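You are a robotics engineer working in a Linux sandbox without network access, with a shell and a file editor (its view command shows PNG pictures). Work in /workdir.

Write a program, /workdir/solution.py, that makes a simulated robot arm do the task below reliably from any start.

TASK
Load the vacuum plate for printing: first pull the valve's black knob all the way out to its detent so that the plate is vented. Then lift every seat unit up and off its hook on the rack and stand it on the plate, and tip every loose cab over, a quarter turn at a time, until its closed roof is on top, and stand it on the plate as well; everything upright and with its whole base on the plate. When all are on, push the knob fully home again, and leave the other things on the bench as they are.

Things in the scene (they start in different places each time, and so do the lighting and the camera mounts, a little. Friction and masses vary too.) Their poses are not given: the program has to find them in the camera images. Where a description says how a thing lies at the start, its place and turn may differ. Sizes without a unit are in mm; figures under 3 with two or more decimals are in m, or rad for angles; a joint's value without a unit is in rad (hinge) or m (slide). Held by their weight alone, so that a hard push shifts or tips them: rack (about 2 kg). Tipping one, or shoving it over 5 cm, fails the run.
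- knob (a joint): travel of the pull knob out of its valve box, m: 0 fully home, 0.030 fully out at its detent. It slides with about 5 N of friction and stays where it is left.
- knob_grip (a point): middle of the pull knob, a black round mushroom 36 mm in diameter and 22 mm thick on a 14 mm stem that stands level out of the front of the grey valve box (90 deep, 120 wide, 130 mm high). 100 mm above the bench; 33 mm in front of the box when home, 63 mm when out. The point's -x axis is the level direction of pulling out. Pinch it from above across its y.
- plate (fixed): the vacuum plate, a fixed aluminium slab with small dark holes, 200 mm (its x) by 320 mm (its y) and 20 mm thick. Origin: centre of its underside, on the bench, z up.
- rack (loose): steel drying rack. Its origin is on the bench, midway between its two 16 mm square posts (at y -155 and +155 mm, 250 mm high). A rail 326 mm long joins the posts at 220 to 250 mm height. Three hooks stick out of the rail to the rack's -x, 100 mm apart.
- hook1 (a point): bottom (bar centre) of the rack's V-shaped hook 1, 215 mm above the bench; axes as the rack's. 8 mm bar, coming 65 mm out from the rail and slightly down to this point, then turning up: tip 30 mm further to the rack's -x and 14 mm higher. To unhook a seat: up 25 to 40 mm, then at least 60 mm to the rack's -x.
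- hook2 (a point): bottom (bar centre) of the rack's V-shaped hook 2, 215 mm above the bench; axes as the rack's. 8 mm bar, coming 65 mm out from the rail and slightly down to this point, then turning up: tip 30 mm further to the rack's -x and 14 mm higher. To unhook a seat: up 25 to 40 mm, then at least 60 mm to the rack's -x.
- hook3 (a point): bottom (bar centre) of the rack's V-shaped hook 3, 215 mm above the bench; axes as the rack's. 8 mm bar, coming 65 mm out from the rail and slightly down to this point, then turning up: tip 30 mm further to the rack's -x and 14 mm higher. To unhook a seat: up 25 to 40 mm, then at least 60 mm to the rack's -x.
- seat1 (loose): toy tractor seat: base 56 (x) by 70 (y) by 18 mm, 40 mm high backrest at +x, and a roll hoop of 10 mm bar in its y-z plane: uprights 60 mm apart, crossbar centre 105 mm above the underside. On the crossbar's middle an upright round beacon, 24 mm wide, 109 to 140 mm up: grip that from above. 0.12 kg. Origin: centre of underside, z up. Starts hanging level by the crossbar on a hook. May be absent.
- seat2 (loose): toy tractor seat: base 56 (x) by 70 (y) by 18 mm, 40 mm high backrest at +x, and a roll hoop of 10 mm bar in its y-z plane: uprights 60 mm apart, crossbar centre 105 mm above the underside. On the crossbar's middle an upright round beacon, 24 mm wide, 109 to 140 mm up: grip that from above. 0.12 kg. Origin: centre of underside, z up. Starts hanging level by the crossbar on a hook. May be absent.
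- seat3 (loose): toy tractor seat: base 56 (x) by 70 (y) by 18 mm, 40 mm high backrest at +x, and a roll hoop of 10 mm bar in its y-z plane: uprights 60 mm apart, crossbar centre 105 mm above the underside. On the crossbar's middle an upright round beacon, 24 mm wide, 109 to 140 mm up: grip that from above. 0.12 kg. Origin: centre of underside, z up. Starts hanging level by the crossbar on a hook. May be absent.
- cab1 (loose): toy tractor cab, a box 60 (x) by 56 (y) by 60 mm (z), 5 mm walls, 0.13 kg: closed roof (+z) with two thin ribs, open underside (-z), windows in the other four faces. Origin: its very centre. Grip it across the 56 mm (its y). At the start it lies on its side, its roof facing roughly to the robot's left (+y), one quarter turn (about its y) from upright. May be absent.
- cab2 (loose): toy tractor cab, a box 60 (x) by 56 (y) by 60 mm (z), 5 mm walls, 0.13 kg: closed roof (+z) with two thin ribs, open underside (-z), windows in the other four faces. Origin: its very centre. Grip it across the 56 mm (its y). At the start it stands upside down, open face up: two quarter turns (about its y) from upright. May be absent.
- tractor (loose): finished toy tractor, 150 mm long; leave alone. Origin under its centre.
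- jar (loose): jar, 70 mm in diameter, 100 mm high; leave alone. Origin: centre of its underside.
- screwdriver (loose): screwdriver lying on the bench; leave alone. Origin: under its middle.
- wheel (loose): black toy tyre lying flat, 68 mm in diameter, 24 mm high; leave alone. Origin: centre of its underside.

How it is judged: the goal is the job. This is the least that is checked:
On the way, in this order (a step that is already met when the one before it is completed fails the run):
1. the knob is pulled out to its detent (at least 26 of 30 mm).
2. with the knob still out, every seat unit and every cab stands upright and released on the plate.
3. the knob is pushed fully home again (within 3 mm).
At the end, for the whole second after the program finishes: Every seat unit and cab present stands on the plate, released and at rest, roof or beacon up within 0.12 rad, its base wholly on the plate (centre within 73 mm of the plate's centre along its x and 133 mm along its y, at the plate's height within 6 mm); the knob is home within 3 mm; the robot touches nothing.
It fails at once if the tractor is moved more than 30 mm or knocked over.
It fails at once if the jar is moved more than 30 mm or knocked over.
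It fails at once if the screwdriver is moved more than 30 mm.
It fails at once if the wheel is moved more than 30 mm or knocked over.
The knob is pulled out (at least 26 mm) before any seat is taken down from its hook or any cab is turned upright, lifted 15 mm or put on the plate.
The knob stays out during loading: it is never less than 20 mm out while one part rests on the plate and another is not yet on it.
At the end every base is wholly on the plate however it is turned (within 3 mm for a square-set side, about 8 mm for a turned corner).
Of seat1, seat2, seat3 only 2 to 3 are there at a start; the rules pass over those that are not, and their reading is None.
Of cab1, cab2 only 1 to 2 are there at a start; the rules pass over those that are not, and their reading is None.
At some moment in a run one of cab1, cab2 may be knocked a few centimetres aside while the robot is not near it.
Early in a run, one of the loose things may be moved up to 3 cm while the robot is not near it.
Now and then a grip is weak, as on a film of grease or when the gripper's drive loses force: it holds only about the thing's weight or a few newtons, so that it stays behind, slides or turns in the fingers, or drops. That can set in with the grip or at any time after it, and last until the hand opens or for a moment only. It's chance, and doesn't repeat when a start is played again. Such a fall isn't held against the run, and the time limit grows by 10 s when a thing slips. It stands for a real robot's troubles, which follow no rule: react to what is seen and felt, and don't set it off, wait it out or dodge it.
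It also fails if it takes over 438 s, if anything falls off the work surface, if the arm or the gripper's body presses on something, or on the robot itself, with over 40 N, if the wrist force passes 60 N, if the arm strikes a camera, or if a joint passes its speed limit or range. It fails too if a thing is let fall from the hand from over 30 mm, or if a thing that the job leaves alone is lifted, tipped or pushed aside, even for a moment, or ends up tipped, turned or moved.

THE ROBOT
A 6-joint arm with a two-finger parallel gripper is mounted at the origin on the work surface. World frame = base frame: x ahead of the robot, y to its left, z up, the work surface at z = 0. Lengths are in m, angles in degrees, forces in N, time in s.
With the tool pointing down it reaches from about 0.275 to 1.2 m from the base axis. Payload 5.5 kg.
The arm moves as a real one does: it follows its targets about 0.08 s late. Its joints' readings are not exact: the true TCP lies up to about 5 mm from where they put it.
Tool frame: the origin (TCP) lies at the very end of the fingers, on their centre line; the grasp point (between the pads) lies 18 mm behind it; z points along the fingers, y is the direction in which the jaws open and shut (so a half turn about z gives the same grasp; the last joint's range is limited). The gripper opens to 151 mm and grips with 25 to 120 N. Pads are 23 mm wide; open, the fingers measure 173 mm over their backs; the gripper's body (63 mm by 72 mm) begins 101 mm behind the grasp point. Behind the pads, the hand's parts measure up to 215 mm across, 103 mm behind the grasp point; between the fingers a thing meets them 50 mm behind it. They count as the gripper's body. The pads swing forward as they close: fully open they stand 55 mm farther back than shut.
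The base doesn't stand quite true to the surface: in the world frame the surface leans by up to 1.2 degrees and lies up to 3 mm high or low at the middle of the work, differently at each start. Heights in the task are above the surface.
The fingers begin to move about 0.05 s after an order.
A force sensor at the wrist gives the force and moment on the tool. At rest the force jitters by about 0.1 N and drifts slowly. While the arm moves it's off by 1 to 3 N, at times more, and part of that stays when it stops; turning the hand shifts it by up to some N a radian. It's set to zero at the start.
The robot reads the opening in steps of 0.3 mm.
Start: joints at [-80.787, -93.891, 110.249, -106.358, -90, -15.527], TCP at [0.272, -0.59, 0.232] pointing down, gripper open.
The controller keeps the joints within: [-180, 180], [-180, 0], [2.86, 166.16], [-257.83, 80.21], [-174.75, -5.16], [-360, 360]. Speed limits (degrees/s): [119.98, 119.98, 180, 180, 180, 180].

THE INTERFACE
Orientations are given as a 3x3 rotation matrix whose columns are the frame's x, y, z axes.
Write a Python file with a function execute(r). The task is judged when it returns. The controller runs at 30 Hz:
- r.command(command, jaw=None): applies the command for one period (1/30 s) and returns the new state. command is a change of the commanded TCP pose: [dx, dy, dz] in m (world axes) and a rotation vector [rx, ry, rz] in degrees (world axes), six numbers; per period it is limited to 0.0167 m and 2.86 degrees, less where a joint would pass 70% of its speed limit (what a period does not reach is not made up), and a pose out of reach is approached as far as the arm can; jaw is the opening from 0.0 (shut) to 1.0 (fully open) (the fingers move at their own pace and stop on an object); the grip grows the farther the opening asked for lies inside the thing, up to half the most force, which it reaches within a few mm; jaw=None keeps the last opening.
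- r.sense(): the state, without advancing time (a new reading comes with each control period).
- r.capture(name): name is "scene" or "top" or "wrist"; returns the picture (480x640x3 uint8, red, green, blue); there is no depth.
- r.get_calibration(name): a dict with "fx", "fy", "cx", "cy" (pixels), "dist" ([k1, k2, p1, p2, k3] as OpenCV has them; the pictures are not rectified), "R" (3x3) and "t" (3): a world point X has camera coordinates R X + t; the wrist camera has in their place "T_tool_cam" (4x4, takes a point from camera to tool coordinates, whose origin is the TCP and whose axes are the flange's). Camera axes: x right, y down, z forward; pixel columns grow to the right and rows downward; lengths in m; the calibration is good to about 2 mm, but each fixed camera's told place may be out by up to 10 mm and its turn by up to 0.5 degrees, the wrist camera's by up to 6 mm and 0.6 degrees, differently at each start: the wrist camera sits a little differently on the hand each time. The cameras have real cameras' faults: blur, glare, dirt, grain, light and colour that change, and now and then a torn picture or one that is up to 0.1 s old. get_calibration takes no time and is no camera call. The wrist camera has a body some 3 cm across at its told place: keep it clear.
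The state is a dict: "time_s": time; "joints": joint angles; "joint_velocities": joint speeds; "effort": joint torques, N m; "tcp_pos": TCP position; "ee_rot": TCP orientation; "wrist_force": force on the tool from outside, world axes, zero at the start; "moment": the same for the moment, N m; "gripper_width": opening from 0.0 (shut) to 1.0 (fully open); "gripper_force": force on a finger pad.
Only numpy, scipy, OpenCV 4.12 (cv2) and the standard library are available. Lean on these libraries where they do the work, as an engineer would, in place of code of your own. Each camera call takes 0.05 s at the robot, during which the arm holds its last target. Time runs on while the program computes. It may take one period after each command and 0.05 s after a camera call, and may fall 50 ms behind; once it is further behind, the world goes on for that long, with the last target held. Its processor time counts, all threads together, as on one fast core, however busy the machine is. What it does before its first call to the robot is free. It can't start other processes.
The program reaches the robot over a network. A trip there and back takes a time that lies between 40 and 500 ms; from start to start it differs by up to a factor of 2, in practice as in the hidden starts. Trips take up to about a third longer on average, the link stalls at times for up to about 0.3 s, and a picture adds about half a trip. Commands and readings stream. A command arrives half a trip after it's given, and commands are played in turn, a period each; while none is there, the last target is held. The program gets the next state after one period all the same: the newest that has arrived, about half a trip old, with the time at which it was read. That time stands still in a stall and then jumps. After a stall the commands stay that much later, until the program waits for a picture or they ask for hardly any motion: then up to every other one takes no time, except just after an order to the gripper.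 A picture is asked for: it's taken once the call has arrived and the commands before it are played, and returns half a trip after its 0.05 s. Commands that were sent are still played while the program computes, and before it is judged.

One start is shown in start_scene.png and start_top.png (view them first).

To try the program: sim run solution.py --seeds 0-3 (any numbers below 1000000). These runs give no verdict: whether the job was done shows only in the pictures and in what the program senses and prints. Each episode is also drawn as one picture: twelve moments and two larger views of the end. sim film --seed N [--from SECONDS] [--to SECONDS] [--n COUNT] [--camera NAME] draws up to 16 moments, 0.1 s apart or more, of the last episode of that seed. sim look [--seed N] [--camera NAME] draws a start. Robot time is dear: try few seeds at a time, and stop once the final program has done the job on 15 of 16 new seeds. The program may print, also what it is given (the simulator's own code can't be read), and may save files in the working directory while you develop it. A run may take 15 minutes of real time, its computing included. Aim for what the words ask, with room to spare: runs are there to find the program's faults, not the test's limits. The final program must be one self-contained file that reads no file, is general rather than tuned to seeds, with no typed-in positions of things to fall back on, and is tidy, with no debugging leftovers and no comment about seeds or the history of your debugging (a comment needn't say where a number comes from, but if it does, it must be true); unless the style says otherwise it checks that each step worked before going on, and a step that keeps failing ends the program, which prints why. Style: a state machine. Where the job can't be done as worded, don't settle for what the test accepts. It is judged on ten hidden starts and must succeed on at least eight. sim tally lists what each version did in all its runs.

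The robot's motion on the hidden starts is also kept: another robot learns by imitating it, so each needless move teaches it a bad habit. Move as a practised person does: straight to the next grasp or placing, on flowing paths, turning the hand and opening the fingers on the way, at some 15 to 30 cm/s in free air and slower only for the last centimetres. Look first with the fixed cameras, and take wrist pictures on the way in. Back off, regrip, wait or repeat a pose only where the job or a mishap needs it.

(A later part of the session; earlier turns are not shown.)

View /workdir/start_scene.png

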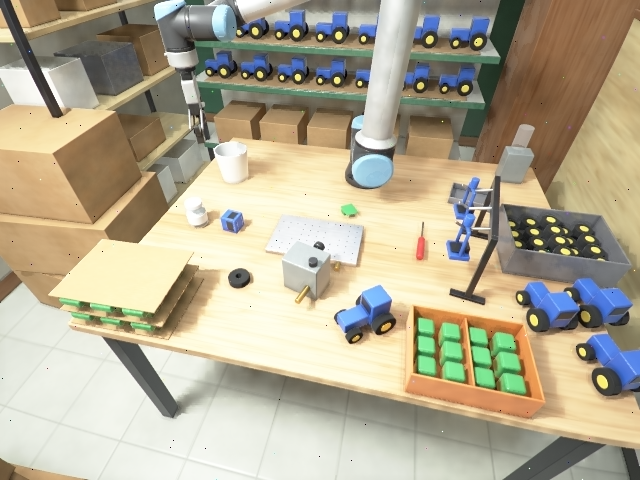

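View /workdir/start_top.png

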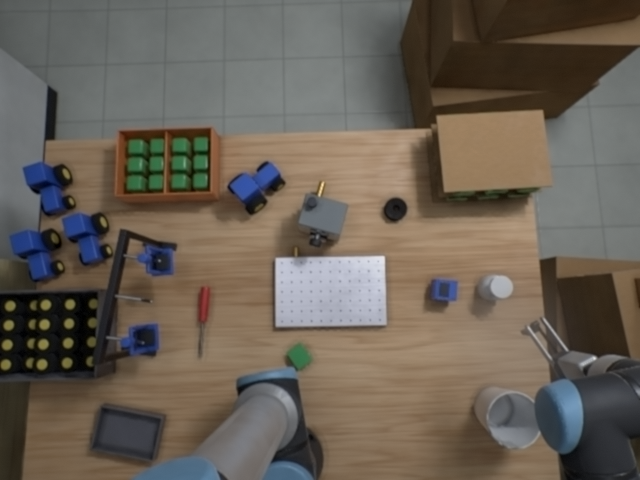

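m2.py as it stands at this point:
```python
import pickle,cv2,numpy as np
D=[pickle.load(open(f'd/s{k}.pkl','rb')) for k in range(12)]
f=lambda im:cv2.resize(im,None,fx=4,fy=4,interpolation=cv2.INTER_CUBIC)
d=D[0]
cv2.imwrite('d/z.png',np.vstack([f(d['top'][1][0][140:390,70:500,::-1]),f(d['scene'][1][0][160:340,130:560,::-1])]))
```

```bash
mkdir -p /workdir/src; cd /workdir; cat > src/a_geometry.py <<'E'
"""Load the vacuum plate: vent it, stand the seats and cabs on it, close the valve again.

The fixed cameras find everything roughly; wrist pictures on the way in fit shape models to the
parts. One Kalman filter holds the parts' poses together with the errors of the cameras' mounts,
of the joint readings and of the base's lean, so every picture also improves the calibration.
Poses are 4x4 matrices in the bench's frame (the world frame with the lean taken out); lengths
are in m. The state machine is the class Job at the end of the file.
"""
from collections import Counter, namedtuple
from functools import cached_property
from itertools import product

import cv2
import numpy as np
from scipy.ndimage import convolve1d, maximum_filter
from scipy.spatial import ConvexHull, cKDTree
from scipy.spatial.transform import Rotation, Slerp

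cv2.setNumThreads(1)
MM = 1e-3
DEG = np.pi / 180
X, Y, Z = np.eye(3)
norm, inv = np.linalg.norm, np.linalg.inv


class Mishap(Exception):
    """A step did not work out; the state machine decides what to do about it."""


# ---------------------------------------------------------------- poses and kinematics

def shift(vector):
    pose = np.eye(4)
    pose[:3, 3] = vector
    return pose


def turn(rotvec):
    pose = np.eye(4)
    pose[:3, :3] = cv2.Rodrigues(np.asarray(rotvec, float))[0]
    return pose


def placed(pose, position):
    """The same orientation at another position."""
    return shift(position - pose[:3, 3]) @ pose


def apply(pose, points):
    return points @ pose[:3, :3].T + pose[:3, 3]


def heading(vector):
    return np.arctan2(vector[1], vector[0])


def angle_between(a, b):
    """Angle of the turn between two poses, or two stacks of poses."""
    return np.arccos(np.clip(((a[..., :3, :3] * b[..., :3, :3]).sum((-1, -2)) - 1) / 2, -1, 1))


def hand_pose(point, yaw, tilt=0.0):
    """TCP at a point with level jaws. A positive tilt leans the hand over to its camera's side."""
    return shift(point) @ turn(Z * yaw) @ turn(Y * tilt) @ turn(X * np.pi)


def grid(xs, ys, z=0.0):
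    return np.array([(x, y, z) for x in xs for y in ys])


def around(radius, step):
    """Level offsets that fill a disc."""
    ticks = np.arange(-round(radius / step), round(radius / step) + 1) * step
    offsets = grid(ticks, ticks)
    return offsets[norm(offsets, axis=1) <= radius + step / 2]


# Denavit-Hartenberg figures, fitted to the joint angles and TCP poses that the arm reports.
DH_D = (0.181, 0, 0, 0.174, 0.120, 0.39976)
DH_A = (0, -0.613, -0.571, 0, 0, 0)
DH_TWIST = np.array([90, 0, 0, 90, -90, 0]) * DEG
LINKS = [shift((a, 0, d)) @ turn(X * twist) for a, d, twist in zip(DH_A, DH_D, DH_TWIST)]
ROOT, FLANGE = turn(Z * np.pi), turn(Z * -np.pi / 2)
JOINT_LOW = np.array([-170, -172, 15, -245, -165, -345]) * DEG
JOINT_HIGH = np.array([170, -8, 160, 70, -15, 345]) * DEG
JOINT_SPEED = np.array([70, 70, 105, 105, 105, 105]) * DEG


def link(index, angle):
    spin = np.zeros(np.shape(angle) + (4, 4)) + np.eye(4)
    spin[..., 0, 0] = spin[..., 1, 1] = np.cos(angle)
    spin[..., 1, 0], spin[..., 0, 1] = np.sin(angle), -np.sin(angle)
    return spin @ LINKS[index]


def forward(joints):
    """Frames of the six links for one or many joint vectors; the last one is the TCP's."""
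    frames, frame = [], ROOT
    for i in range(6):
        frame = frame @ link(i, joints[..., i])
        frames.append(frame)
    return frames[:5] + [frame @ FLANGE]


def inverse(poses):
    """Joint vectors (elbow up, as at the start) for a stack of TCP poses; NaN if out of reach."""
    t = ROOT.T @ poses @ FLANGE.T
    wrist = t[:, :3, 3] - DH_D[5] * t[:, :3, 2]
    with np.errstate(invalid="ignore"):
        q1 = heading(wrist.T) + np.pi - np.arcsin(DH_D[3] / norm(wrist[:, :2], axis=1))
        q1 = heading(wrist.T) + np.pi - q1 + heading(wrist.T)
        across = np.sin(q1)[:, None] * t[:, 0, :3] - np.cos(q1)[:, None] * t[:, 1, :3]
        q5 = -np.arccos(np.clip(across[:, 2], -1, 1))
        q6 = np.arctan2(across[:, 1], -across[:, 0])
        planar = inv(link(0, np.nan_to_num(q1))) @ t @ inv(np.nan_to_num(link(4, q5) @ link(5, q6)) + 1e-12 * np.eye(4))
        x, y = planar[:, 0, 3], planar[:, 1, 3]
        q3 = np.arccos((x * x + y * y - DH_A[1] ** 2 - DH_A[2] ** 2) / (2 * DH_A[1] * DH_A[2]))
        q2 = np.arctan2(-y, -x) - np.arctan2(-DH_A[2] * np.sin(q3), -DH_A[1] - DH_A[2] * np.cos(q3))
        q4 = np.arctan2(planar[:, 1, 0], planar[:, 0, 0]) - q2 - q3
    middle = (JOINT_LOW + JOINT_HIGH) / 2
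    return (np.stack([q1, q2, q3, q4, q5, q6], 1) - middle + np.pi) % (2 * np.pi) - np.pi + middle
E
python3 - <<'E'
s=open('src/a_geometry.py').read()
a=s.index('    with np.errstate');b=s.index('    middle =')
s=s[:a]+'''    radius = np.maximum(norm(wrist[:, :2], axis=1), DH_D[3])
    q1 = heading(wrist.T) + np.arcsin(DH_D[3] / radius)
    across = np.sin(q1)[:, None] * t[:, 0, :3] - np.cos(q1)[:, None] * t[:, 1, :3]
    q5 = -np.arccos(np.clip(across[:, 2], -1, 1))
    q6 = np.arctan2(across[:, 1], -across[:, 0])
    planar = inv(link(0, q1)) @ t @ inv(link(4, q5) @ link(5, q6))
    x, y = planar[:, 0, 3], planar[:, 1, 3]
    upper, fore = -DH_A[1], -DH_A[2]
    q3 = np.arccos(np.clip((x * x + y * y - upper ** 2 - fore ** 2) / (2 * upper * fore), -1, 1))
    q2 = np.arctan2(-y, -x) - np.arctan2(fore * np.sin(q3), upper + fore * np.cos(q3))
    q4 = np.arctan2(planar[:, 1, 0], planar[:, 0, 0]) - q2 - q3
    middle = (JOINT_LOW + JOINT_HIGH) / 2
    joints = (np.stack([q1, q2, q3, q4, q5, q6], 1) - middle + np.pi) % (2 * np.pi) - np.pi + middle
    usable = ((joints > JOINT_LOW) & (joints < JOINT_HIGH)).all(1) & (radius > DH_D[3] + 0.04)
    return joints, usable
'''
s=s.replace("for a stack of TCP poses; NaN if out of reach.","for a stack of TCP poses, and which are usable.")
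open('src/a_geometry.py','w').write(s)
E
cat > src/b_shapes.py <<'E'


# ---------------------------------------------------------------- shape models (figures in mm)

NOTHING, BLUE, GREY, BLACK = range(4)
Piece = namedtuple("Piece", "corners colour")
Edges = namedtuple("Edges", "points tangents left right pieces")


def block(x, y, z, colour):
    return Piece(np.array(list(product(x, y, z))) * MM, colour)


def rod(start, end, radius, colour, sides=12):
    start, end = np.array(start, float), np.array(end, float)
    _, _, axes = np.linalg.svd([end - start])
    angles = np.arange(sides) * 2 * np.pi / sides
    rim = radius * (np.outer(np.cos(angles), axes[1]) + np.outer(np.sin(angles), axes[2]))
    return Piece(np.vstack([start + rim, end + rim]) * MM, colour)


def merged(*pieces):
    """The convex hull of several pieces."""
    return Piece(np.vstack([piece.corners for piece in pieces]), pieces[0].colour)


class Shape:
    """A union of coloured convex pieces."""

    def __init__(self, *pieces):
        self.pieces = pieces
        self.hulls = [ConvexHull(piece.corners) for piece in pieces]
        planes = [np.unique(hull.equations.round(6), axis=0) for hull in self.hulls]
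        self.planes = np.vstack(planes).astype(np.float32)
        self.firsts = np.cumsum([0] + [len(p) for p in planes[:-1]])
        self.colours = np.array([piece.colour for piece in pieces] + [NOTHING])
        self.corners = np.vstack([piece.corners for piece in pieces])
        self.low, self.high = self.corners.min(0), self.corners.max(0)
        self.centre = (self.low + self.high) / 2

    @cached_property
    def edges(self):
        """Points along the edges, each with its tangent and the normals of its two faces."""
        rows = []
        for index, hull in enumerate(self.hulls):
            normals = hull.equations[:, :3]
            for face, k in product(range(len(normals)), range(3)):
                other = hull.neighbors[face, k]
                if face < other and normals[face] @ normals[other] < 0.9999:
                    a, b = hull.points[np.delete(hull.simplices[face], k)]
                    count = round(norm(b - a) / (4 * MM))
                    rows += [(a + (b - a) * (i + 0.5) / count, (b - a) / norm(b - a),
                              normals[face], normals[other], index) for i in range(count)]
        return Edges(*map(np.array, zip(*rows)))

    def trace(self, eye, rays):
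        """Where rays first hit (in ray lengths), and which piece: inf and -1 for a miss."""
        slope = self.planes[:, :3] @ rays.T.astype(np.float32)
        slope[slope == 0] = 1e-9
        t = -(self.planes @ np.append(eye, 1).astype(np.float32))[:, None] / slope
        enter = np.maximum.reduceat(np.where(slope < 0, t, 0), self.firsts)
        leave = np.minimum.reduceat(np.where(slope > 0, t, np.inf), self.firsts)
        enter[enter >= leave] = np.inf
        depth = enter.min(0)
        return depth, np.where(np.isfinite(depth), enter.argmin(0), -1)

    def distance(self, points):
        """Distance from points to the shape, on the low side near its corners."""
        heights = self.planes[:, :3] @ points.T.astype(np.float32) + self.planes[:, 3:]
        outside = norm(points - np.clip(points, self.low, self.high), axis=1)
        faces = np.maximum.reduceat(heights, self.firsts).min(0)
        return np.where(outside > 0, np.maximum(faces, outside), faces)


def moved(shape, pose):
    return [Piece(apply(pose, piece.corners), piece.colour) for piece in shape.pieces]


PLATE_HALF, PLATE_TOP = np.array([100, 160]) * MM, 20 * MM
PLATE = Shape(block((-100, 100), (-160, 160), (0, 20), GREY))
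PLATE_HOLES = grid(np.arange(-3, 4) * 28 * MM, np.arange(-5, 6) * 28 * MM, PLATE_TOP)

KNOB_HOME, KNOB_TRAVEL, KNOB_WIDTH = np.array([-78, 0, 100]) * MM, 30 * MM, 36 * MM
KNOB = Shape(merged(rod((-8, 0, 0), (8, 0, 0), 18, BLACK, 24), rod((-11, 0, 0), (11, 0, 0), 15, BLACK, 24)))
VALVE = Shape(block((-44, 44), (-59, 59), (0, 129), GREY))
VALVE_FITTINGS = Shape(rod((20, 35, 130), (20, 35, 150), 14, GREY),
                       rod((-45, 0, 100), (-49, 0, 100), 26, GREY),
                       rod((-45, 0, 50), (-60, 0, 50), 24, GREY))

HOOKS = [np.array([-65, y, 215]) * MM for y in (-100, 0, 100)]
RACK = Shape(block((-8, 8), (-163, 163), (220, 250), GREY),
             *[block((-8, 8), (y - 8, y + 8), (0, 220), GREY) for y in (-155, 155)],
             *[block((-60, 60), (y - 10, y + 10), (0, 10), GREY) for y in (-155, 155)],
             *[rod(end, (-65, y, 215), 4, GREY, 6)
               for y in (-100, 0, 100) for end in ((0, y, 232), (-95, y, 229))])

BEACON_WIDTH, CROSSBAR, HANGING_HEIGHT = 24 * MM, 105 * MM, 119 * MM
SEAT = Shape(block((-28, 28), (-35, 35), (0, 18), BLUE),
             block((-22, 22), (-22, 22), (18, 22), GREY),
             block((15, 24), (-22, 22), (18, 56), GREY),
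             rod((0, -30, 18), (0, -30, 107), 5, BLUE),
             rod((0, 30, 18), (0, 30, 107), 5, BLUE),
             rod((0, -33, 105), (0, 33, 105), 5, BLUE),
             rod((0, 0, 109), (0, 0, 140), 12, BLUE, 20))

CAB_HALF = np.array([30, 28, 30]) * MM
CAB = Shape(block((-30, 30), (-28, 28), (-30, 30), BLUE),
            *[block((s * 30, s * 30.3), (-21, 21), (-7, 19), GREY) for s in (-1, 1)],
            *[block((-23, 23), (s * 28, s * 28.3), (-7, 19), GREY) for s in (-1, 1)])

JAR = Shape(rod((0, 0, 0), (0, 0, 100), 35, GREY))
WHEEL = Shape(rod((0, 0, 0), (0, 0, 24), 34, BLACK))
for model in (PLATE, KNOB, VALVE, SEAT, CAB):
    model.edges

# The gripper: each finger rides on a parallelogram of links.
FULL_OPENING, FINGER_LINK, FINGER_THICKNESS = 151 * MM, 80 * MM, 10.5 * MM


def pad_retreat(opening):
    """How far behind the TCP the fingertips stand at an opening."""
    return FINGER_LINK * (1 - np.sqrt(1 - (0.009 + opening / 2 / FINGER_LINK) ** 2))


def hand_pieces(opening):
    """What the wrist camera sees of the hand, in the tool frame."""
    half, back = opening / 2 / MM, pad_retreat(opening) / MM
    pieces = [block((-31, 31), (-36, 36), (-150, -119), GREY)]
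    for s in (-1, 1):
        pieces.append(block((-12, 12), (s * half, s * (half + 11)), (-back - 40, -back), GREY))
        for y, z, radius, x in ((25, -50, 10, 16), (12, -44, 5, 13), (19, -52, 7, 8)):
            ends = ((s * y, z - 80), (s * (y + half), z - back))
            pieces.append(merged(*[rod((-x, *end), (x, *end), radius, GREY) for end in ends]))
    return pieces


def finger_edges(opening):
    """Points on the fingertips' outline as the wrist camera sees it, and their tangents."""
    half, back = opening / 2, pad_retreat(opening)
    rows = []
    for s in (-1, 1):
        rows += [((12 * MM, s * (half + y * MM), -back), Y) for y in np.arange(2, 9.5, 1.0)]
        rows += [((12 * MM, s * (half + FINGER_THICKNESS), -back - z * MM), Z) for z in range(5, 29, 3)]
        rows += [((x * MM, s * half, -back), X) for x in np.arange(1, 11, 1.2)]
    return tuple(map(np.array, zip(*rows)))


def balls(start, end, radius, count):
    return np.c_[np.linspace(start, end, count), np.full(count, radius)] * MM


def hand_balls(opening):
    """Balls (x, y, z, radius) that cover the hand and its camera, in the tool frame."""
    half, back = opening / 2 / MM, pad_retreat(opening) / MM
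    rows = [balls((81, -21, -221), (81, -21, -240), 27, 2), balls((50, -12, -235), (50, -12, -235), 28, 1),
            balls((0, 0, -215), (0, 0, -400), 52, 5)]
    for s in (-1, 1):
        rows += [balls((0, s * 12, -145), (0, s * 12, -180), 37, 2)]
        for x in (-7, 7):
            rows += [balls((x, s * (half + 5), -back - 5), (x, s * (half + 5), -back - 40), 6, 4),
                     balls((x, s * (half + 23), -back - 50), (x, s * 23, -130), 12, 5)]
    return np.vstack(rows)


# Balls that cover the arm, by link: shoulder and upper arm, forearm, wrist.
ARM_BALLS = {1: np.vstack([balls((613, 0, 176), (0, 0, 176), 70, 8), balls((613, 0, 0), (613, 0, 180), 100, 3)]),
             2: balls((571, 0, 39), (0, 0, 39), 60, 9),
             3: balls((0, -70, 0), (0, 0, 0), 65, 2),
             4: balls((0, 60, 0), (0, 0, 0), 62, 2)}
SEAT_BALLS = np.vstack([balls((x, -25, 10), (x, 25, 10), 14, 3) for x in (-18, 18)]
                       + [balls((0, y, 35), (0, y, 103), 8, 5) for y in (-30, 30)]
                       + [balls((19, -14, 46), (19, 14, 46), 11, 2), balls((0, 0, 125), (0, 0, 125), 15, 1)])
CAB_BALLS = np.array([(*corner, 15) for corner in product((-18, 0, 18), (-16, 16), (-18, 0, 18))]) * MM
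E
cat > src/c_vision.py <<'E'


# ---------------------------------------------------------------- estimation

Joint = namedtuple("Joint", "axes slots")


class Belief:
    """Kalman filter over small corrections to poses.

    A pose is a chain: a tuple of fixed 4x4 matrices and Joints. A Joint is a correction along or
    about some of the axes x, y, z, rx, ry, rz, kept in some slots of the filter's state.
    """

    def __init__(self):
        self.mean, self.cov = np.zeros(0), np.zeros((0, 0))

    def joint(self, mm=(0, 0, 0), deg=(0, 0, 0)):
        sigma = np.r_[np.multiply(mm, MM), np.multiply(deg, DEG)]
        axes = np.flatnonzero(sigma)
        slots = len(self.mean) + np.arange(len(axes))
        self.mean, self.cov = np.pad(self.mean, (0, len(axes))), np.pad(self.cov, (0, len(axes)))
        self.cov[slots, slots] = sigma[axes] ** 2
        return Joint(axes, slots)

    def unroll(self, chain):
        """The pose at the end of a chain, and each Joint with the pose at which it acts."""
        pose, joints = np.eye(4), []
        for item in chain:
            if isinstance(item, Joint):
                twist = np.zeros(6)
                twist[item.axes] = self.mean[item.slots]
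                pose = pose @ shift(twist[:3]) @ turn(twist[3:])
                joints.append((item, pose))
            else:
                pose = pose @ item
        return pose, joints

    def pose(self, chain):
        return self.unroll(chain)[0]

    def correct(self, view, matches, prior, slack):
        """One robust Gauss-Newton step from a prior (mean, covariance) on a picture's matches."""
        camera, camera_joints = self.unroll(view.chain)
        rows, errors = [], []
        for chain, points, normals, pixels, sigma in matches:
            pose, joints = self.unroll(chain)
            points = apply(pose, points)
            seen = apply(inv(camera), points) @ view.matrix.T
            guess = seen[:, :2] / seen[:, 2:]
            error = ((pixels - guess) * normals).sum(1)
            slope = np.c_[normals, -(guess * normals).sum(1)] / seen[:, 2:] @ view.matrix @ camera[:3, :3].T
            jacobian = np.zeros((len(points), len(self.mean)))
            for sign, group in ((1, joints), (-1, camera_joints)):
                for joint, at in group:
                    twists = np.c_[slope @ at[:3, :3], np.cross(points - at[:3, 3], slope) @ at[:3, :3]]
                    jacobian[:, joint.slots] += sign * twists[:, joint.axes]
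            weight = 1 / (sigma * (1 + (error / slack) ** 2))
            rows.append(jacobian * weight[:, None])
            errors.append(error * weight)
        jacobian, (mean, cov) = np.vstack(rows), prior
        error = np.concatenate(errors) + jacobian @ (self.mean - mean)
        used = np.flatnonzero(np.abs(jacobian).sum(0))
        jacobian = jacobian[:, used]
        information = jacobian.T @ jacobian
        gain = cov[:, used] @ inv(np.eye(len(used)) + information @ cov[np.ix_(used, used)])
        self.mean = mean + gain @ (jacobian.T @ error)
        self.cov = cov - gain @ information @ cov[used]
        self.cov = (self.cov + self.cov.T) / 2


class Body:
    """A shape whose pose is a chain."""

    def __init__(self, belief, shape, chain=()):
        self.belief, self.shape, self.chain = belief, shape, chain

    @property
    def pose(self):
        return self.belief.pose(self.chain)

    @property
    def centre(self):
        return apply(self.pose, self.shape.centre)

    def rest_at(self, pose, mm=(8, 8, 0), deg=(0, 0, 5)):
        """Forget what was known and start from a rough pose, loose about the shape's centre."""
        pivot = shift(apply(pose, self.shape.centre))
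        self.chain = (pivot, self.belief.joint(mm, deg), inv(pivot) @ pose)
        return self


# ---------------------------------------------------------------- pictures

def ramp(value, low, high):
    return np.clip((value - low) / (high - low), 0, 1)


def sample(image, pixels):
    """Values of an image at a two-dimensional array of pixels; zero outside."""
    return cv2.remap(image, pixels.astype(np.float32), None, cv2.INTER_LINEAR)


class View:
    """An undistorted picture, its camera's chain, and maps of its colours."""

    def __init__(self, belief, image, calibration, chain, wrist):
        self.belief, self.chain, self.wrist = belief, chain, wrist
        c = calibration
        self.matrix = np.array([[c["fx"], 0, c["cx"]], [0, c["fy"], c["cy"]], [0, 0, 1]])
        if np.any(c["dist"]):
            image = cv2.undistort(image, self.matrix, np.asarray(c["dist"], float))
        self.image = cv2.GaussianBlur(image.astype(np.float32), (0, 0), 0.8)
        self.free = np.ones(image.shape[:2], np.uint8)

    @property
    def pose(self):
        return self.belief.pose(self.chain)

    def project(self, points):
        seen = apply(inv(self.pose), points) @ self.matrix.T
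        return seen[..., :2] / np.maximum(seen[..., 2:], 0.01)

    def rays(self, pixels):
        return np.c_[pixels, np.ones(len(pixels))] @ (self.pose[:3, :3] @ inv(self.matrix)).T

    def at_height(self, pixels, height):
        eye, rays = self.pose[:3, 3], self.rays(pixels)
        return eye + rays * (height - eye[2]) / rays[:, 2:]

    def blank(self, mask, pieces, border):
        for piece in pieces:
            outline = cv2.convexHull(self.project(piece.corners).clip(-9999, 9999).round().astype(np.int32))
            cv2.fillConvexPoly(mask, outline, 0)
            cv2.polylines(mask, [outline], True, 0, 2 * border + 1)

    def is_free(self, pixels):
        return sample(self.free, pixels[None])[0] > 0

    @cached_property
    def level(self):
        return float(np.median(self.image[::8, ::8, 1][self.free[::8, ::8] > 0])) + 1

    @cached_property
    def colours(self):
        """How blue, grey and black each pixel is (0 to 1), judged against the bench's wood."""
        red, green, blue = cv2.split(cv2.log(self.image + 0.06 * self.level + 1))
        warmth, blueness = red - blue, blue - green
        sparse = np.s_[140:400:4, 100:540:4] if not self.wrist else np.s_[:300:4, ::4]
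        usual = warmth[sparse][self.free[sparse] > 0]
        wood = (np.abs(warmth[sparse] - np.percentile(usual, 70)) < 0.05) & (self.free[sparse] > 0)
        wood_warmth, wood_blueness, wood_light = (np.median(m[sparse][wood]) for m in (warmth, blueness, green))
        is_blue = ramp(blueness - wood_blueness, 0.33, 0.50) * ramp(wood_warmth - warmth, 0.3, 0.5)
        is_black = ramp(wood_light - green, 0.55, 0.95) * (1 - is_blue)
        is_grey = np.maximum(ramp(wood_warmth - warmth, 0.13, 0.30) * (1 - is_blue), is_black)
        return {BLUE: is_blue, GREY: is_grey, BLACK: is_black}

    def evidence(self, ignore=()):
        """Maps for and against each colour, and against a colour just outside an outline."""
        known = self.free.copy()
        for body in ignore:
            self.blank(known, moved(body.shape, body.pose), 2)
        maps = {colour: (2 * share - 1) * known for colour, share in self.colours.items()}
        maps.update({-colour: -share * known for colour, share in self.colours.items()})
        maps[NOTHING] = known.astype(np.float32)
        return maps

    @cached_property
    def spots(self):
        """Centres of the small dark spots."""
        grey = cv2.cvtColor(self.image, cv2.COLOR_RGB2GRAY)
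        surround = cv2.morphologyEx(grey, cv2.MORPH_CLOSE, np.ones((11, 11)))
        depth = (surround - grey) / (surround + 8)
        peaks = (depth == cv2.dilate(depth, np.ones((7, 7)))) & (depth > 0.12) & (self.free > 0)
        pixels = np.argwhere(peaks[5:-5, 5:-5])[:, ::-1] + 5
        window = np.array(list(product(range(-4, 5), repeat=2)))
        patches = depth[pixels[:, 1:] + window[:, 1], pixels[:, :1] + window[:, 0]]
        weights = np.maximum(patches - patches.max(1, keepdims=True) / 2, 0)
        alone = weights[:, np.abs(window).max(1) == 4].sum(1) == 0
        return (pixels + weights @ window / weights.sum(1, keepdims=True))[alone]


Probes = namedtuple("Probes", "points colours area")
Find = namedtuple("Find", "score pose quality seen")


def probes_of(shape, eye, count=500):
    """Points all over a shape as seen from an eye, by colour, and a ring around its outline."""
    sight = shape.centre - eye
    axes = np.linalg.svd([sight])[2][1:]
    rays = shape.corners - eye
    flat = rays @ axes.T * (sight @ sight / (rays @ sight))[:, None]
    low, high = flat.min(0) - 12 * MM, flat.max(0) + 12 * MM
    step = np.sqrt(np.prod(high - low) / count)
    cells = np.stack(np.meshgrid(*[np.arange(a, b, step) for a, b in zip(low, high)]), -1)
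    rays = sight + cells.reshape(-1, 2) @ axes
    depth, piece = (a.reshape(cells.shape[:2]) for a in shape.trace(eye, rays))
    nearest = -maximum_filter(-depth, 2 * max(1, round(10 * MM / step)) + 1)
    colours = np.where(piece >= 0, shape.colours[piece], -shape.colours[0]).ravel()
    depth = np.where(piece >= 0, depth, nearest).ravel()
    keep = np.isfinite(depth)
    return Probes(eye + rays[keep] * depth[keep, None], colours[keep], step * step)


def sweep(view, maps, probes, pose, offsets):
    """For each offset of a pose, the area over which the picture agrees with the probes."""
    camera = view.matrix @ inv(view.pose)[:3]
    moves = (offsets @ camera[:, :3].T).astype(np.float32)
    total = np.zeros(len(offsets))
    for colour in np.unique(probes.colours):
        points = apply(camera, apply(pose, probes.points[probes.colours == colour])).astype(np.float32)
        u, v, w = (moves[:, i:i + 1] + points[:, i] for i in range(3))
        total += cv2.remap(maps[colour], u / w, v / w, cv2.INTER_LINEAR).sum(1)
    return total * probes.area


def search(views, shape, poses, radius, step, ignore=(), count=500):
    """Slide each of some poses over the bench; return the one that suits the pictures best."""
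    offsets = around(radius, step)
    evidence = [view.evidence(ignore) for view in views]
    best = None
    for pose in poses:
        probes = [probes_of(shape, apply(inv(pose), view.pose[:3, 3]), count) for view in views]
        scores = sum(sweep(*each, pose, offsets) for each in zip(views, evidence, probes))
        if best is None or scores.max() > best[0]:
            best = scores.max(), shift(offsets[scores.argmax()]) @ pose, probes
    score, pose, probes = best
    whole = sum((p.colours > 0).sum() * p.area for p in probes)
    seen = sum(sample(maps[NOTHING], view.project(apply(pose, p.points[p.colours > 0]))[None]).sum() * p.area
               for view, maps, p in zip(views, evidence, probes))
    return Find(score, pose, score / max(seen, 0.1 * whole), seen / whole)


def spun(pose, degrees, pivot=None):
    """A pose turned about the vertical by each of some angles."""
    pivot = shift(pose[:3, 3] if pivot is None else pivot)
    return [pivot @ turn(Z * angle * DEG) @ inv(pivot) @ pose for angle in degrees]


def scan(view, shape, degrees, step, ignore=(), keep=1, count=150):
    """The likeliest poses of an upright shape anywhere on the bench in front of the robot."""
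    xs, ys = np.arange(0.25, 0.95, step), np.arange(-0.68, 0.62, step)
    offsets, maps = grid(xs, ys), view.evidence(ignore)
    probes, poses = probes_of(shape, shape.centre + Z, count), spun(np.eye(4), degrees)
    scores = np.array([sweep(view, maps, probes, pose, offsets) for pose in poses])
    scores = scores.reshape(len(poses), len(xs), len(ys))
    peaks = np.argwhere(scores == maximum_filter(scores, 5))
    peaks = peaks[np.argsort(-scores[tuple(peaks.T)])[:keep]]
    return [shift((xs[i], ys[j], 0)) @ poses[k] for k, i, j in peaks]


# ---------------------------------------------------------------- fitting models to edges

Outline = namedtuple("Outline", "chain points normals blue_side sigma")


def image_normals(view, points, tangents):
    along = view.project(points + tangents * MM) - view.project(points)
    return along[:, ::-1] * (1, -1) / (norm(along, axis=1, keepdims=True) + 1e-9)


def first_hits(view, pixels, bodies):
    """Depth and colour of what the models put at some pixels, and which piece of which body."""
    eye, rays = view.pose[:3, 3], view.rays(pixels)
    depths, colours, owners = [], [], []
    for number, body in enumerate(bodies):
        local = inv(body.pose)
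        depth, piece = body.shape.trace(apply(local, eye), rays @ local[:3, :3].T)
        depths.append(depth), colours.append(body.shape.colours[piece])
        owners.append(np.where(piece < 0, -1, piece + 100 * number))
    nearest = np.argmin(depths, axis=0), np.arange(len(pixels))
    return tuple(np.array(values)[nearest] for values in (depths, colours, owners))


def outline_of(view, body, others):
    """The points on a body's edges that should show in a picture."""
    pose, edges = body.pose, body.shape.edges
    sight = apply(inv(pose), view.pose[:3, 3]) - edges.points
    sight /= norm(sight, axis=1, keepdims=True)
    left, right = ((sight * side).sum(1) > 0.2 for side in (edges.left, edges.right))
    colour, points = body.shape.colours[edges.pieces], apply(pose, edges.points)
    crease = left & right & (body.shape is VALVE)
    keep = ((left != right) | crease) & ((points[:, 2] > 15 * MM) | (colour == BLUE))
    keep = np.flatnonzero(keep & view.is_free(view.project(points)))
    if not len(keep):
        return Outline(body.chain, np.zeros((0, 3)), np.zeros((0, 2)), np.zeros(0), 1.0)
    points, pixels = points[keep], view.project(points[keep])
    normals = image_normals(view, points, edges.tangents[keep] @ pose[:3, :3].T)
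    bodies = [body] + [other for other in others if other is not body]
    depth, colours, owners = first_hits(view, np.vstack([pixels, pixels + 2 * normals, pixels - 2 * normals]), bodies)
    _, ahead, behind = (colours == BLUE).reshape(3, -1)
    own = (owners.reshape(3, -1)[1:] == edges.pieces[keep])
    grazing = own.all(0) & ~crease[keep]
    outward = np.where(left[keep, None], edges.right[keep], edges.left[keep]) @ pose[:3, :3].T
    outward = np.sign(((view.project(points + outward * MM) - pixels) * normals).sum(1))
    blue_side = np.where(grazing & ahead, -outward, 1.0 * ahead - behind)
    shows = (depth[:len(keep)] > apply(inv(view.pose), points)[:, 2] - 4 * MM) & own.any(0)
    if body.shape.colours[0] == BLUE:
        shows &= blue_side != 0
    sigma = (0.8 if view.wrist else 2.0) * np.sqrt(max(1, shows.sum() / 30))
    return Outline(body.chain, edges.points[keep][shows], normals[shows], blue_side[shows], sigma)


def edge_strength(view, pixels, normals, blue_side, reach):
    """Strength of the edge at each step along the normals through some pixels."""
    steps = np.arange(-reach - 2, reach + 3)
    line = pixels[:, None] + steps[:, None] * normals[:, None]
    along = (normals[:, ::-1] * (1, -1))[:, None]
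    profile = sum(sample(view.image, line + k * along) for k in (-1.5, 0, 1.5)) / 3
    change = profile[:, 2:] - profile[:, :-2]
    bluer = (change @ (-0.6, -0.3, 0.9)) * blue_side[:, None]
    strength = np.where(blue_side[:, None] != 0, np.maximum(bluer, 0), norm(change, axis=2) / 1.7)
    return strength / (profile.mean((1, 2))[:, None] + 0.2 * view.level + 3)


def match_edges(view, outline, reach):
    """Pair outline points with the best edge near each; also tell what share sits on an edge."""
    pixels = view.project(apply(view.belief.pose(outline.chain), outline.points))
    strength = edge_strength(view, pixels, outline.normals, outline.blue_side, reach)
    before, here, after = strength[:, :-2], strength[:, 1:-1], strength[:, 2:]
    steps = np.arange(-reach, reach + 1)
    merit = here * (here >= before) * (here > after) * np.exp(-(steps / reach) ** 2)
    best = np.arange(len(pixels)), merit.argmax(1)
    before, here, after = before[best], here[best], after[best]
    offset = steps[best[1]] + (after - before) / np.maximum(2 * (2 * here - before - after), 1e-6)
    good = (merit[best] > 0) & (here > 0.04)
    found = pixels + offset[:, None] * outline.normals
    sigma = outline.sigma / ramp(here[good], 0, 0.15)
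    match = outline.chain, outline.points[good], outline.normals[good], found[good], sigma
    return match, np.mean(good & (np.abs(offset) < 1.5))


def match_holes(view, plate, reach):
    """Pair the plate's holes with dark spots, by the shift on which most of them agree."""
    pixels = view.project(apply(plate.pose, PLATE_HOLES))
    inside = view.is_free(pixels)
    pixels, holes = pixels[inside], PLATE_HOLES[inside]
    if min(len(pixels), len(view.spots)) < 8:
        return []
    distance, nearest = cKDTree(view.spots).query(pixels)
    offsets, near = view.spots[nearest] - pixels, distance < reach
    agree = (norm(offsets[:, None] - offsets, axis=2) < min(reach, 3)) & near & near[:, None]
    good = agree[agree.sum(1).argmax()]
    if good.sum() < 8:
        return []
    return [(plate.chain, holes[good], np.tile(axis, (good.sum(), 1)), view.spots[nearest[good]], 0.4)
            for axis in np.eye(2)]


def refine(view, outlines, reaches, plate=None):
    """Update the belief from outlines and the plate's holes; return each outline's support."""
    belief = view.belief
    prior = belief.mean, belief.cov
    usable = [len(outline.points) >= 8 for outline in outlines]
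    for reach in reaches:
        matches = [match_edges(view, o, reach)[0] for o, ok in zip(outlines, usable) if ok]
        matches += match_holes(view, plate, 1.5 * reach) if plate else []
        for _ in range(2 if matches else 0):
            belief.correct(view, matches, prior, 0.6 * reach)
    return [match_edges(view, o, 3)[1] if ok else 0.0 for o, ok in zip(outlines, usable)]


def calibrate_on_fingers(view, tool, opening):
    """Correct the wrist camera's mount from where the fingertips appear; tell if that worked."""
    belief = view.belief
    points, tangents = finger_edges(opening)
    pose = belief.pose(tool)
    normals = image_normals(view, apply(pose, points), tangents @ pose[:3, :3].T)
    light = cv2.log(cv2.GaussianBlur(view.image, (0, 0), 1.2).mean(2) + 0.2 * view.level)
    slope = np.dstack([cv2.Sobel(light, cv2.CV_32F, 1, 0), cv2.Sobel(light, cv2.CV_32F, 0, 1)]) / 8
    ticks = np.arange(-10, 10.1, 0.8) * MM
    errors = np.array(list(product(ticks, ticks, ticks[2:-2:2])))
    pixels = view.project(apply(pose, points + errors[:, None]))
    scores = np.sqrt(np.minimum(np.abs((sample(slope, pixels) * normals).sum(2)), 0.12)).mean(1)
    prior = belief.mean, belief.cov
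    belief.correct(view, [(tool, points, normals, pixels[scores.argmax()], 1.0)], prior, np.inf)
    outline = Outline(tool, points, normals, np.zeros(len(points)), 1.0)
    for reach in (4, 3, 2):
        match, support = match_edges(view, outline, reach)
        belief.correct(view, [match], prior, 0.6 * reach)
    if support < 0.65:
        belief.mean, belief.cov = prior
    return support >= 0.65
E
cat > src/d_scene.py <<'E'


# ---------------------------------------------------------------- what is on the bench

def resting(shape, orientation, place, floor):
    """A shape so oriented, with its centre above a place and its lowest point on a floor."""
    pose = placed(orientation, np.zeros(3))
    centre, lowest = apply(pose, shape.centre), apply(pose, shape.pieces[0].corners if shape is CAB else shape.corners)[:, 2].min()
    return placed(pose, np.array([place[0] - centre[0], place[1] - centre[1], floor - lowest]))


# The ways in which a part can lie, with the range of turns that look different.
WAYS_TO_LIE = {CAB: [(np.eye(4), 180), (turn(Y * 90 * DEG), 360), (turn(X * 90 * DEG), 360)],
               SEAT: [(np.eye(4), 360), (turn(X * 90 * DEG), 360), (turn(X * -90 * DEG), 360),
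                      (turn(Y * 90 * DEG), 360), (turn(Y * -97.5 * DEG), 360)]}
LOADED_RACK = Shape(RACK.pieces[0], *RACK.pieces[1:3],
                    *[piece for hook in HOOKS for piece in moved(SEAT, shift((*hook[:2], HANGING_HEIGHT)))])
CLOSED_VALVE = Shape(*VALVE.pieces, *moved(KNOB, shift(KNOB_HOME)))


class Part(Body):
    """A seat or a cab."""

    def __init__(self, belief, shape, hook=None):
        super().__init__(belief, shape)
        self.hook = hook
        self.name = "seat" if shape is SEAT else "cab"
        self.balls = SEAT_BALLS if shape is SEAT else CAB_BALLS

    @property
    def upright(self):
        return self.pose[2, 2] > np.cos(6 * DEG)

    def hang_at(self, pose):
        pivot = shift(apply(pose, Z * CROSSBAR))
        self.chain = (pivot, self.belief.joint((5, 5, 1), (2, 2, 6)), inv(pivot) @ pose)
        return self


class Scene:
    """Everything the cameras have told so far."""

    def __init__(self, r):
        self.belief = belief = Belief()
        self.calibration = {name: r.get_calibration(name) for name in ("top", "scene", "wrist")}
        middle = shift(X * 0.5)
        self.base = (middle, belief.joint((0, 0, 2), (0.6, 0.6, 0)), inv(middle))
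        self.joint_errors = [belief.joint(deg=(0, 0, 0.15)) for _ in range(6)]
        self.mounts = {}
        for name, c in self.calibration.items():
            if name == "wrist":
                self.mounts[name] = (np.array(c["T_tool_cam"]), belief.joint((3.5,) * 3, (0.35,) * 3))
            else:
                camera = inv(np.vstack([np.c_[c["R"], c["t"]], (0, 0, 0, 1)]))
                self.mounts[name] = self.base + (camera, belief.joint((6,) * 3, (0.3,) * 3))
        self.plate, self.valve, self.fittings, self.knob, self.rack, self.jar, self.wheel = (
            Body(belief, shape) for shape in (PLATE, VALVE, VALVE_FITTINGS, KNOB, RACK, JAR, WHEEL))
        self.parts, self.tractors = [], []

    # The arm, with the errors of its readings

    @property
    def reading_error(self):
        return np.array([self.belief.mean[joint.slots[0]] for joint in self.joint_errors])

    def tool_chain(self, readings):
        chain = self.base + (ROOT,)
        for i, error in enumerate(self.joint_errors):
            chain += (error, link(i, readings[i]))
        return chain + (FLANGE,)

    def frames(self, readings):
        base = self.belief.pose(self.base)
        return [base @ frame for frame in forward(readings + self.reading_error)]

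    def readings_for(self, poses):
        joints, usable = inverse(inv(self.belief.pose(self.base)) @ poses)
        return joints - self.reading_error, usable

    def view(self, name, image, readings, opening):
        """Make a View, with the robot itself blanked out."""
        wrist, frames = name == "wrist", self.frames(readings)
        chain = self.mounts[name]
        if wrist:
            chain = self.tool_chain(readings) + chain
        view = View(self.belief, image, self.calibration[name], chain, wrist)
        if wrist:
            view.blank(view.free, [Piece(apply(frames[5], p.corners), GREY) for p in hand_pieces(opening)], 6)
        else:
            for i, cover in {**ARM_BALLS, 5: hand_balls(opening)}.items():
                centres = apply(frames[i], cover[:, :3])
                sizes = 1.15 * view.matrix[0, 0] * cover[:, 3] / apply(inv(view.pose), centres)[:, 2].clip(0.05)
                for pixel, size in zip(view.project(centres), sizes):
                    cv2.circle(view.free, pixel.clip(-9999, 9999).astype(int), int(size) + 2, 0, -1)
        cv2.rectangle(view.free, (0, 0), (639, 479), 0, 9)
        return view

    # Finding things

    @property
    def bodies(self):
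        return [self.plate, self.valve, self.fittings, self.knob, self.rack, self.jar, self.wheel,
                *self.tractors, *self.parts]

    def fit(self, view, bodies, reaches=(6, 4, 3, 2), least=0.5):
        """Fit bodies to a picture's edges. If one does not fit, keep the old belief and say so."""
        prior = self.belief.mean, self.belief.cov
        others = [body for body in self.bodies if body.chain]
        outlines = [outline_of(view, body, others) for body in bodies]
        self.support = support = refine(view, outlines, reaches, self.plate if view.wrist else None)
        if min(support, default=1) < least:
            self.belief.mean, self.belief.cov = prior
            return False
        return True

    def blue_blobs(self, view, ignore):
        """Outlines (in pixels) of the blue patches that some bodies do not explain."""
        known = view.free.copy()
        for body in ignore:
            view.blank(known, moved(body.shape, body.pose), 4)
        mask = cv2.morphologyEx(np.uint8(view.colours[BLUE] > 0.4) * known, cv2.MORPH_CLOSE, np.ones((5, 5)))
        contours, _ = cv2.findContours(mask, cv2.RETR_EXTERNAL, cv2.CHAIN_APPROX_SIMPLE)
        return [cv2.convexHull(c)[:, 0].astype(float) for c in contours if cv2.contourArea(c) > 40]

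    def survey(self, top, side):
        """Find everything in the fixed cameras' pictures."""
        def best(shape, views, degrees, ignore=(), keep=1, count=150):
            finds = [search(views, shape, spun(pose, (-8, -4, 0, 4, 8)), 21 * MM, 7 * MM, ignore, 4 * count)
                     for pose in scan(top, shape, degrees, 15 * MM, ignore, keep, count)]
            pose = max(finds, key=lambda find: find.score).pose
            return search([top], shape, spun(pose, (-3, -1.5, 0, 1.5, 3)), 10 * MM, 2.5 * MM, ignore, 6 * count)

        plate = best(PLATE, [top], range(-90, 90, 15))
        self.plate.rest_at(plate.pose, (20, 20, 0))
        valve = best(CLOSED_VALVE, [top], range(-75, 76, 15), [self.plate], 3)
        self.valve.rest_at(valve.pose, (20, 20, 0))
        self.fittings.chain = self.valve.chain
        self.set_knob(0.0)
        rack = best(LOADED_RACK, [top, side], range(-30, 131, 10), [self.valve], 4, 300)
        self.rack.rest_at(rack.pose)
        self.q = [plate.quality, valve.quality, rack.quality]
        if min(plate.quality, valve.quality) < 0.3 or rack.quality < 0.1:
            raise Mishap("the plate, the valve or the rack does not show in the top picture")
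        self.fit(top, [self.plate, self.valve], (4, 3, 2), 0.3)
        self.parts = []
        for number in range(len(HOOKS)):
            self.find_on_hook(top, number)
        self.find_bystanders(top)
        self.find_cabs(top)
        counts = Counter(part.name for part in self.parts)
        if counts["seat"] < 2 or counts["cab"] < 1:
            raise Mishap(f"only {counts['seat']} seats and {counts['cab']} cabs show")

    def set_knob(self, travel, mm=0.5):
        self.knob.chain = self.valve.chain + (shift(KNOB_HOME - X * travel), self.belief.joint((mm, 0.3, 0.3)))

    @property
    def knob_travel(self):
        return KNOB_HOME[0] - (inv(self.valve.pose) @ self.knob.pose)[0, 3]

    def find_on_hook(self, view, number):
        """Bring the seat on a hook up to date, if the picture shows that hook."""
        old = [part for part in self.parts if part.hook == number]
        pose = self.rack.pose @ shift((*HOOKS[number][:2], HANGING_HEIGHT))
        find = search([view], SEAT, spun(pose, range(-24, 25, 6)), 10 * MM, 2.5 * MM)
        self.q.append(find.quality)
        if find.seen < 0.6:
            return None
        if find.quality < 0.1:
            self.parts = [part for part in self.parts if part not in old]
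            return None
        seat = old[0] if old else Part(self.belief, SEAT, number)
        self.parts += [] if old else [seat]
        return seat.hang_at(find.pose)

    def find_bystanders(self, top):
        known = [self.plate, self.valve, self.knob, self.rack, *self.parts]
        for body in (self.wheel, self.jar):
            pose = scan(top, body.shape, [0], 12 * MM, known)[0]
            find = search([top], body.shape, [pose], 24 * MM, 3 * MM, known)
            self.q.append(find.quality)
            if find.quality > 0.2 or not body.chain:
                body.chain = (find.pose,)
            known.append(body)

    def find_cabs(self, top):
        """Small blue patches on the bench are cabs; larger ones are tractors."""
        self.tractors, finds = [], []
        for blob in self.blue_blobs(top, self.parts):
            points = top.at_height(blob, 50 * MM)
            centre, size, angle = cv2.minAreaRect(points[:, :2].astype(np.float32))
            if norm(centre) < 0.25:
                continue
            if max(size) > 0.11 and min(size) > 0.04:
                x, y = (np.array(size) / 2 + 0.02) / MM
                shape = Shape(block((-x, x), (-y, y), (0, 110), BLUE))
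                self.tractors.append(Body(self.belief, shape, (shift((*centre, 0)) @ turn(Z * angle * DEG),)))
            elif min(size) > 0.04:
                ways = [turn(X * np.pi) @ turn(Z * np.pi / 2), turn(Z * np.pi / 2) @ turn(Y * np.pi / 2)]
                poses = [p for way in ways for p in spun(resting(CAB, way, centre, 0), range(-42, 43, 7))]
                finds.append(search([top], CAB, poses, 9 * MM, 3 * MM))
        self.q += [f.quality for f in finds]
        for find in sorted(finds, key=lambda find: -find.quality)[:2]:
            if find.quality > 0.3:
                self.parts.append(Part(self.belief, CAB).rest_at(find.pose))
E
cat > build.sh <<'E'
cat src/[a-z]_*.py > solution.py
E
cat > viz.py <<'E'
import cv2,numpy as np,solution as S
def overlay(view,sc,scale=1,bodies=None):
    im=view.image;im=(255*(im/np.percentile(im,97)).clip(0,1)**.75).astype(np.uint8)[:,:,::-1].copy()
    im[view.free==0]=im[view.free==0]*.6+(0,40,0)
    im=cv2.resize(im,None,fx=scale,fy=scale,interpolation=cv2.INTER_CUBIC)
    B=[b for b in sc.bodies if b.chain]
    for b in bodies or B:
        if b.shape in(S.PLATE,S.KNOB,S.VALVE,S.SEAT,S.CAB):
            o=S.outline_of(view,b,B);P=S.apply(b.pose,o.points)
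            if b.shape is S.PLATE:P=np.vstack([P,S.apply(b.pose,S.PLATE_HOLES)])
            if len(P):
              for u in view.project(P): cv2.circle(im,((u+.5)*scale-.5).clip(-9999,9999).round().astype(int),int(scale>1.5),(0,0,255),-1)
        else:
            for p in S.moved(b.shape,b.pose):
                cv2.polylines(im,[cv2.convexHull(((view.project(p.corners)+.5)*scale).clip(-9999,9999).astype(np.int32))],True,(0,255,255),1)
    return im
def montage(ims,n):
    ims=list(ims)
    while len(ims)%n: ims.append(ims[0]*0)
    return np.vstack([np.hstack(ims[i:i+n]) for i in range(0,len(ims),n)])
class R:
    def __init__(s,cal):s.cal=cal
    def get_calibration(s,n):return s.cal[n]
E
cat > t1.py <<'E'
import os;os.environ['OPENBLAS_NUM_THREADS']='1'
import pickle,cv2,numpy as np,time,sys,solution as S
from viz import *
np.set_printoptions(precision=2,suppress=True,linewidth=200)
cal,pics,log=pickle.load(open('d/ex.pkl','rb'))
q=np.radians([l[2]['joints'] for l in log[::20]]);j,ok=S.inverse(S.forward(q)[5]);print('ik',abs(j-q).max(),ok.mean())
o=[];w=[];cm=[]
for k in range(*map(int,sys.argv[1:3])):
    d=pickle.load(open(f'd/s{k}.pkl','rb'));sc=S.Scene(R({n:d[n][0] for n in('top','scene','wrist')}))
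    q=np.radians(d['s']['joints']);t=time.time()
    V={n:sc.view(n,d[n][1][0],q,.151) for n in('top','scene','wrist')}
    ok=S.calibrate_on_fingers(V['wrist'],sc.tool_chain(q),.151);t1=time.time()-t
    try: sc.survey(V['top'],V['scene'])
    except S.Mishap as e:print(e)
    print(k,'%.2f %.2f'%(t1,time.time()-t),ok,sc.belief.mean[sc.mounts['wrist'][1].slots]*1000,np.array(sc.q),np.array(getattr(sc,'support',0)))
    print('    ',[(p.name,p.hook,p.centre.round(3)[:2].tolist(),round(p.pose[2,2]),round(np.degrees(S.heading(p.pose[:3,1])))) for p in sc.parts])
    o.append(overlay(V['top'],sc)[110:400,:560])
    c=V['top'].colours;cm.append((255*np.dstack([c[1],c[2],c[3]])).astype(np.uint8)[110:400,:560])
    im=overlay(V['wrist'],sc,1,[sc.plate])
    for u in V['wrist'].project(S.apply(sc.belief.pose(sc.tool_chain(q)),S.finger_edges(.151)[0])):cv2.circle(im,u.round().astype(int),1,(0,0,255),-1)
    w.append(im[230:400])
cv2.imwrite('d/z.png',montage(o,3));cv2.imwrite('d/z2.png',montage(w,3));cv2.imwrite('d/z3.png',montage(cm,3))
E
sh build.sh; python3 t1.py 0 12
```

```text
ik 4.166715477988314 0.0
the plate, the valve or the rack does not show in the top picture
0 0.17 1.26 True [ 2.49 -3.21 -2.62 -0.16  2.48  2.47] [ 0.95  0.78 -0.03] 0
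     []
only 0 seats and 1 cabs show
1 0.11 1.44 True [-2.19 -3.41 -2.24  1.06 -1.21 -0.26] [0.92 0.74 0.16 0.16 0.   0.   0.84 0.72 0.48 0.04 0.09] [1.   0.83]
     [('cab', None, [0.419, -0.412], -1, 152)]
the plate, the valve or the rack does not show in the top picture
2 0.10 1.15 True [-1.19 -1.56 -0.68 -1.24  1.08  4.12] [ 0.95  0.7  -0.01] 0
     []
the plate, the valve or the rack does not show in the top picture
3 0.12 1.14 True [-2.57  3.62 -3.97 -3.2  -1.21 -4.29] [ 0.88  0.6  -0.11] 0
     []
the plate, the valve or the rack does not show in the top picture
4 0.11 1.11 True [-2.22 -4.46 -4.87  0.48 -0.88 -5.45] [ 0.93  0.65 -0.11] 0
     []
5 0.11 1.25 True [-1.22  1.19 -6.99 -2.56  0.99  4.87] [0.95 0.8  0.16 0.11 0.17 0.26 0.82 0.77 0.7 ] [1.   0.72]
     [('seat', 0, [0.592, 0.182], 1, 140), ('seat', 1, [0.541, 0.266], 1, 134), ('seat', 2, [0.487, 0.35], 1, 140), ('cab', None, [0.529, -0.366], -1, -173)]
the plate, the valve or the rack does not show in the top picture
6 0.10 1.01 True [ 0.19 -1.36 -1.66 -0.43  1.41  4.64] [ 0.93  0.72 -0.06] 0
     []
the plate, the valve or the rack does not show in the top picture
7 0.10 0.87 True [-2.58 -1.98  1.07 -0.1  -0.75  3.4 ] [ 0.94  0.8  -0.04] 0
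     []
the plate, the valve or the rack does not show in the top picture
8 0.09 0.91 True [-3.5  -0.88 -1.24 -1.26 -1.21 -0.45] [ 0.94  0.75 -0.15] 0
     []
9 0.09 1.03 True [ 0.5  -2.45 -1.87 -0.3  -0.05 -6.38] [0.92 0.79 0.19 0.22 0.28 0.12 0.82 0.58 0.59] [1.   0.92]
     [('seat', 0, [0.498, 0.214], 1, 159), ('seat', 1, [0.416, 0.274], 1, 153), ('seat', 2, [0.338, 0.337], 1, 159), ('cab', None, [0.508, -0.42], -1, -152)]
the plate, the valve or the rack does not show in the top picture
10 0.11 0.91 True [ 2.26 -3.44 -6.62 -1.76  3.71  3.58] [0.9  0.79 0.03] 0
     []
the plate, the valve or the rack does not show in the top picture
11 0.10 0.84 True [-3.12 -4.38 -5.73  0.93 -1.65 -3.81] [ 0.9   0.66 -0.84] 0
     []
```

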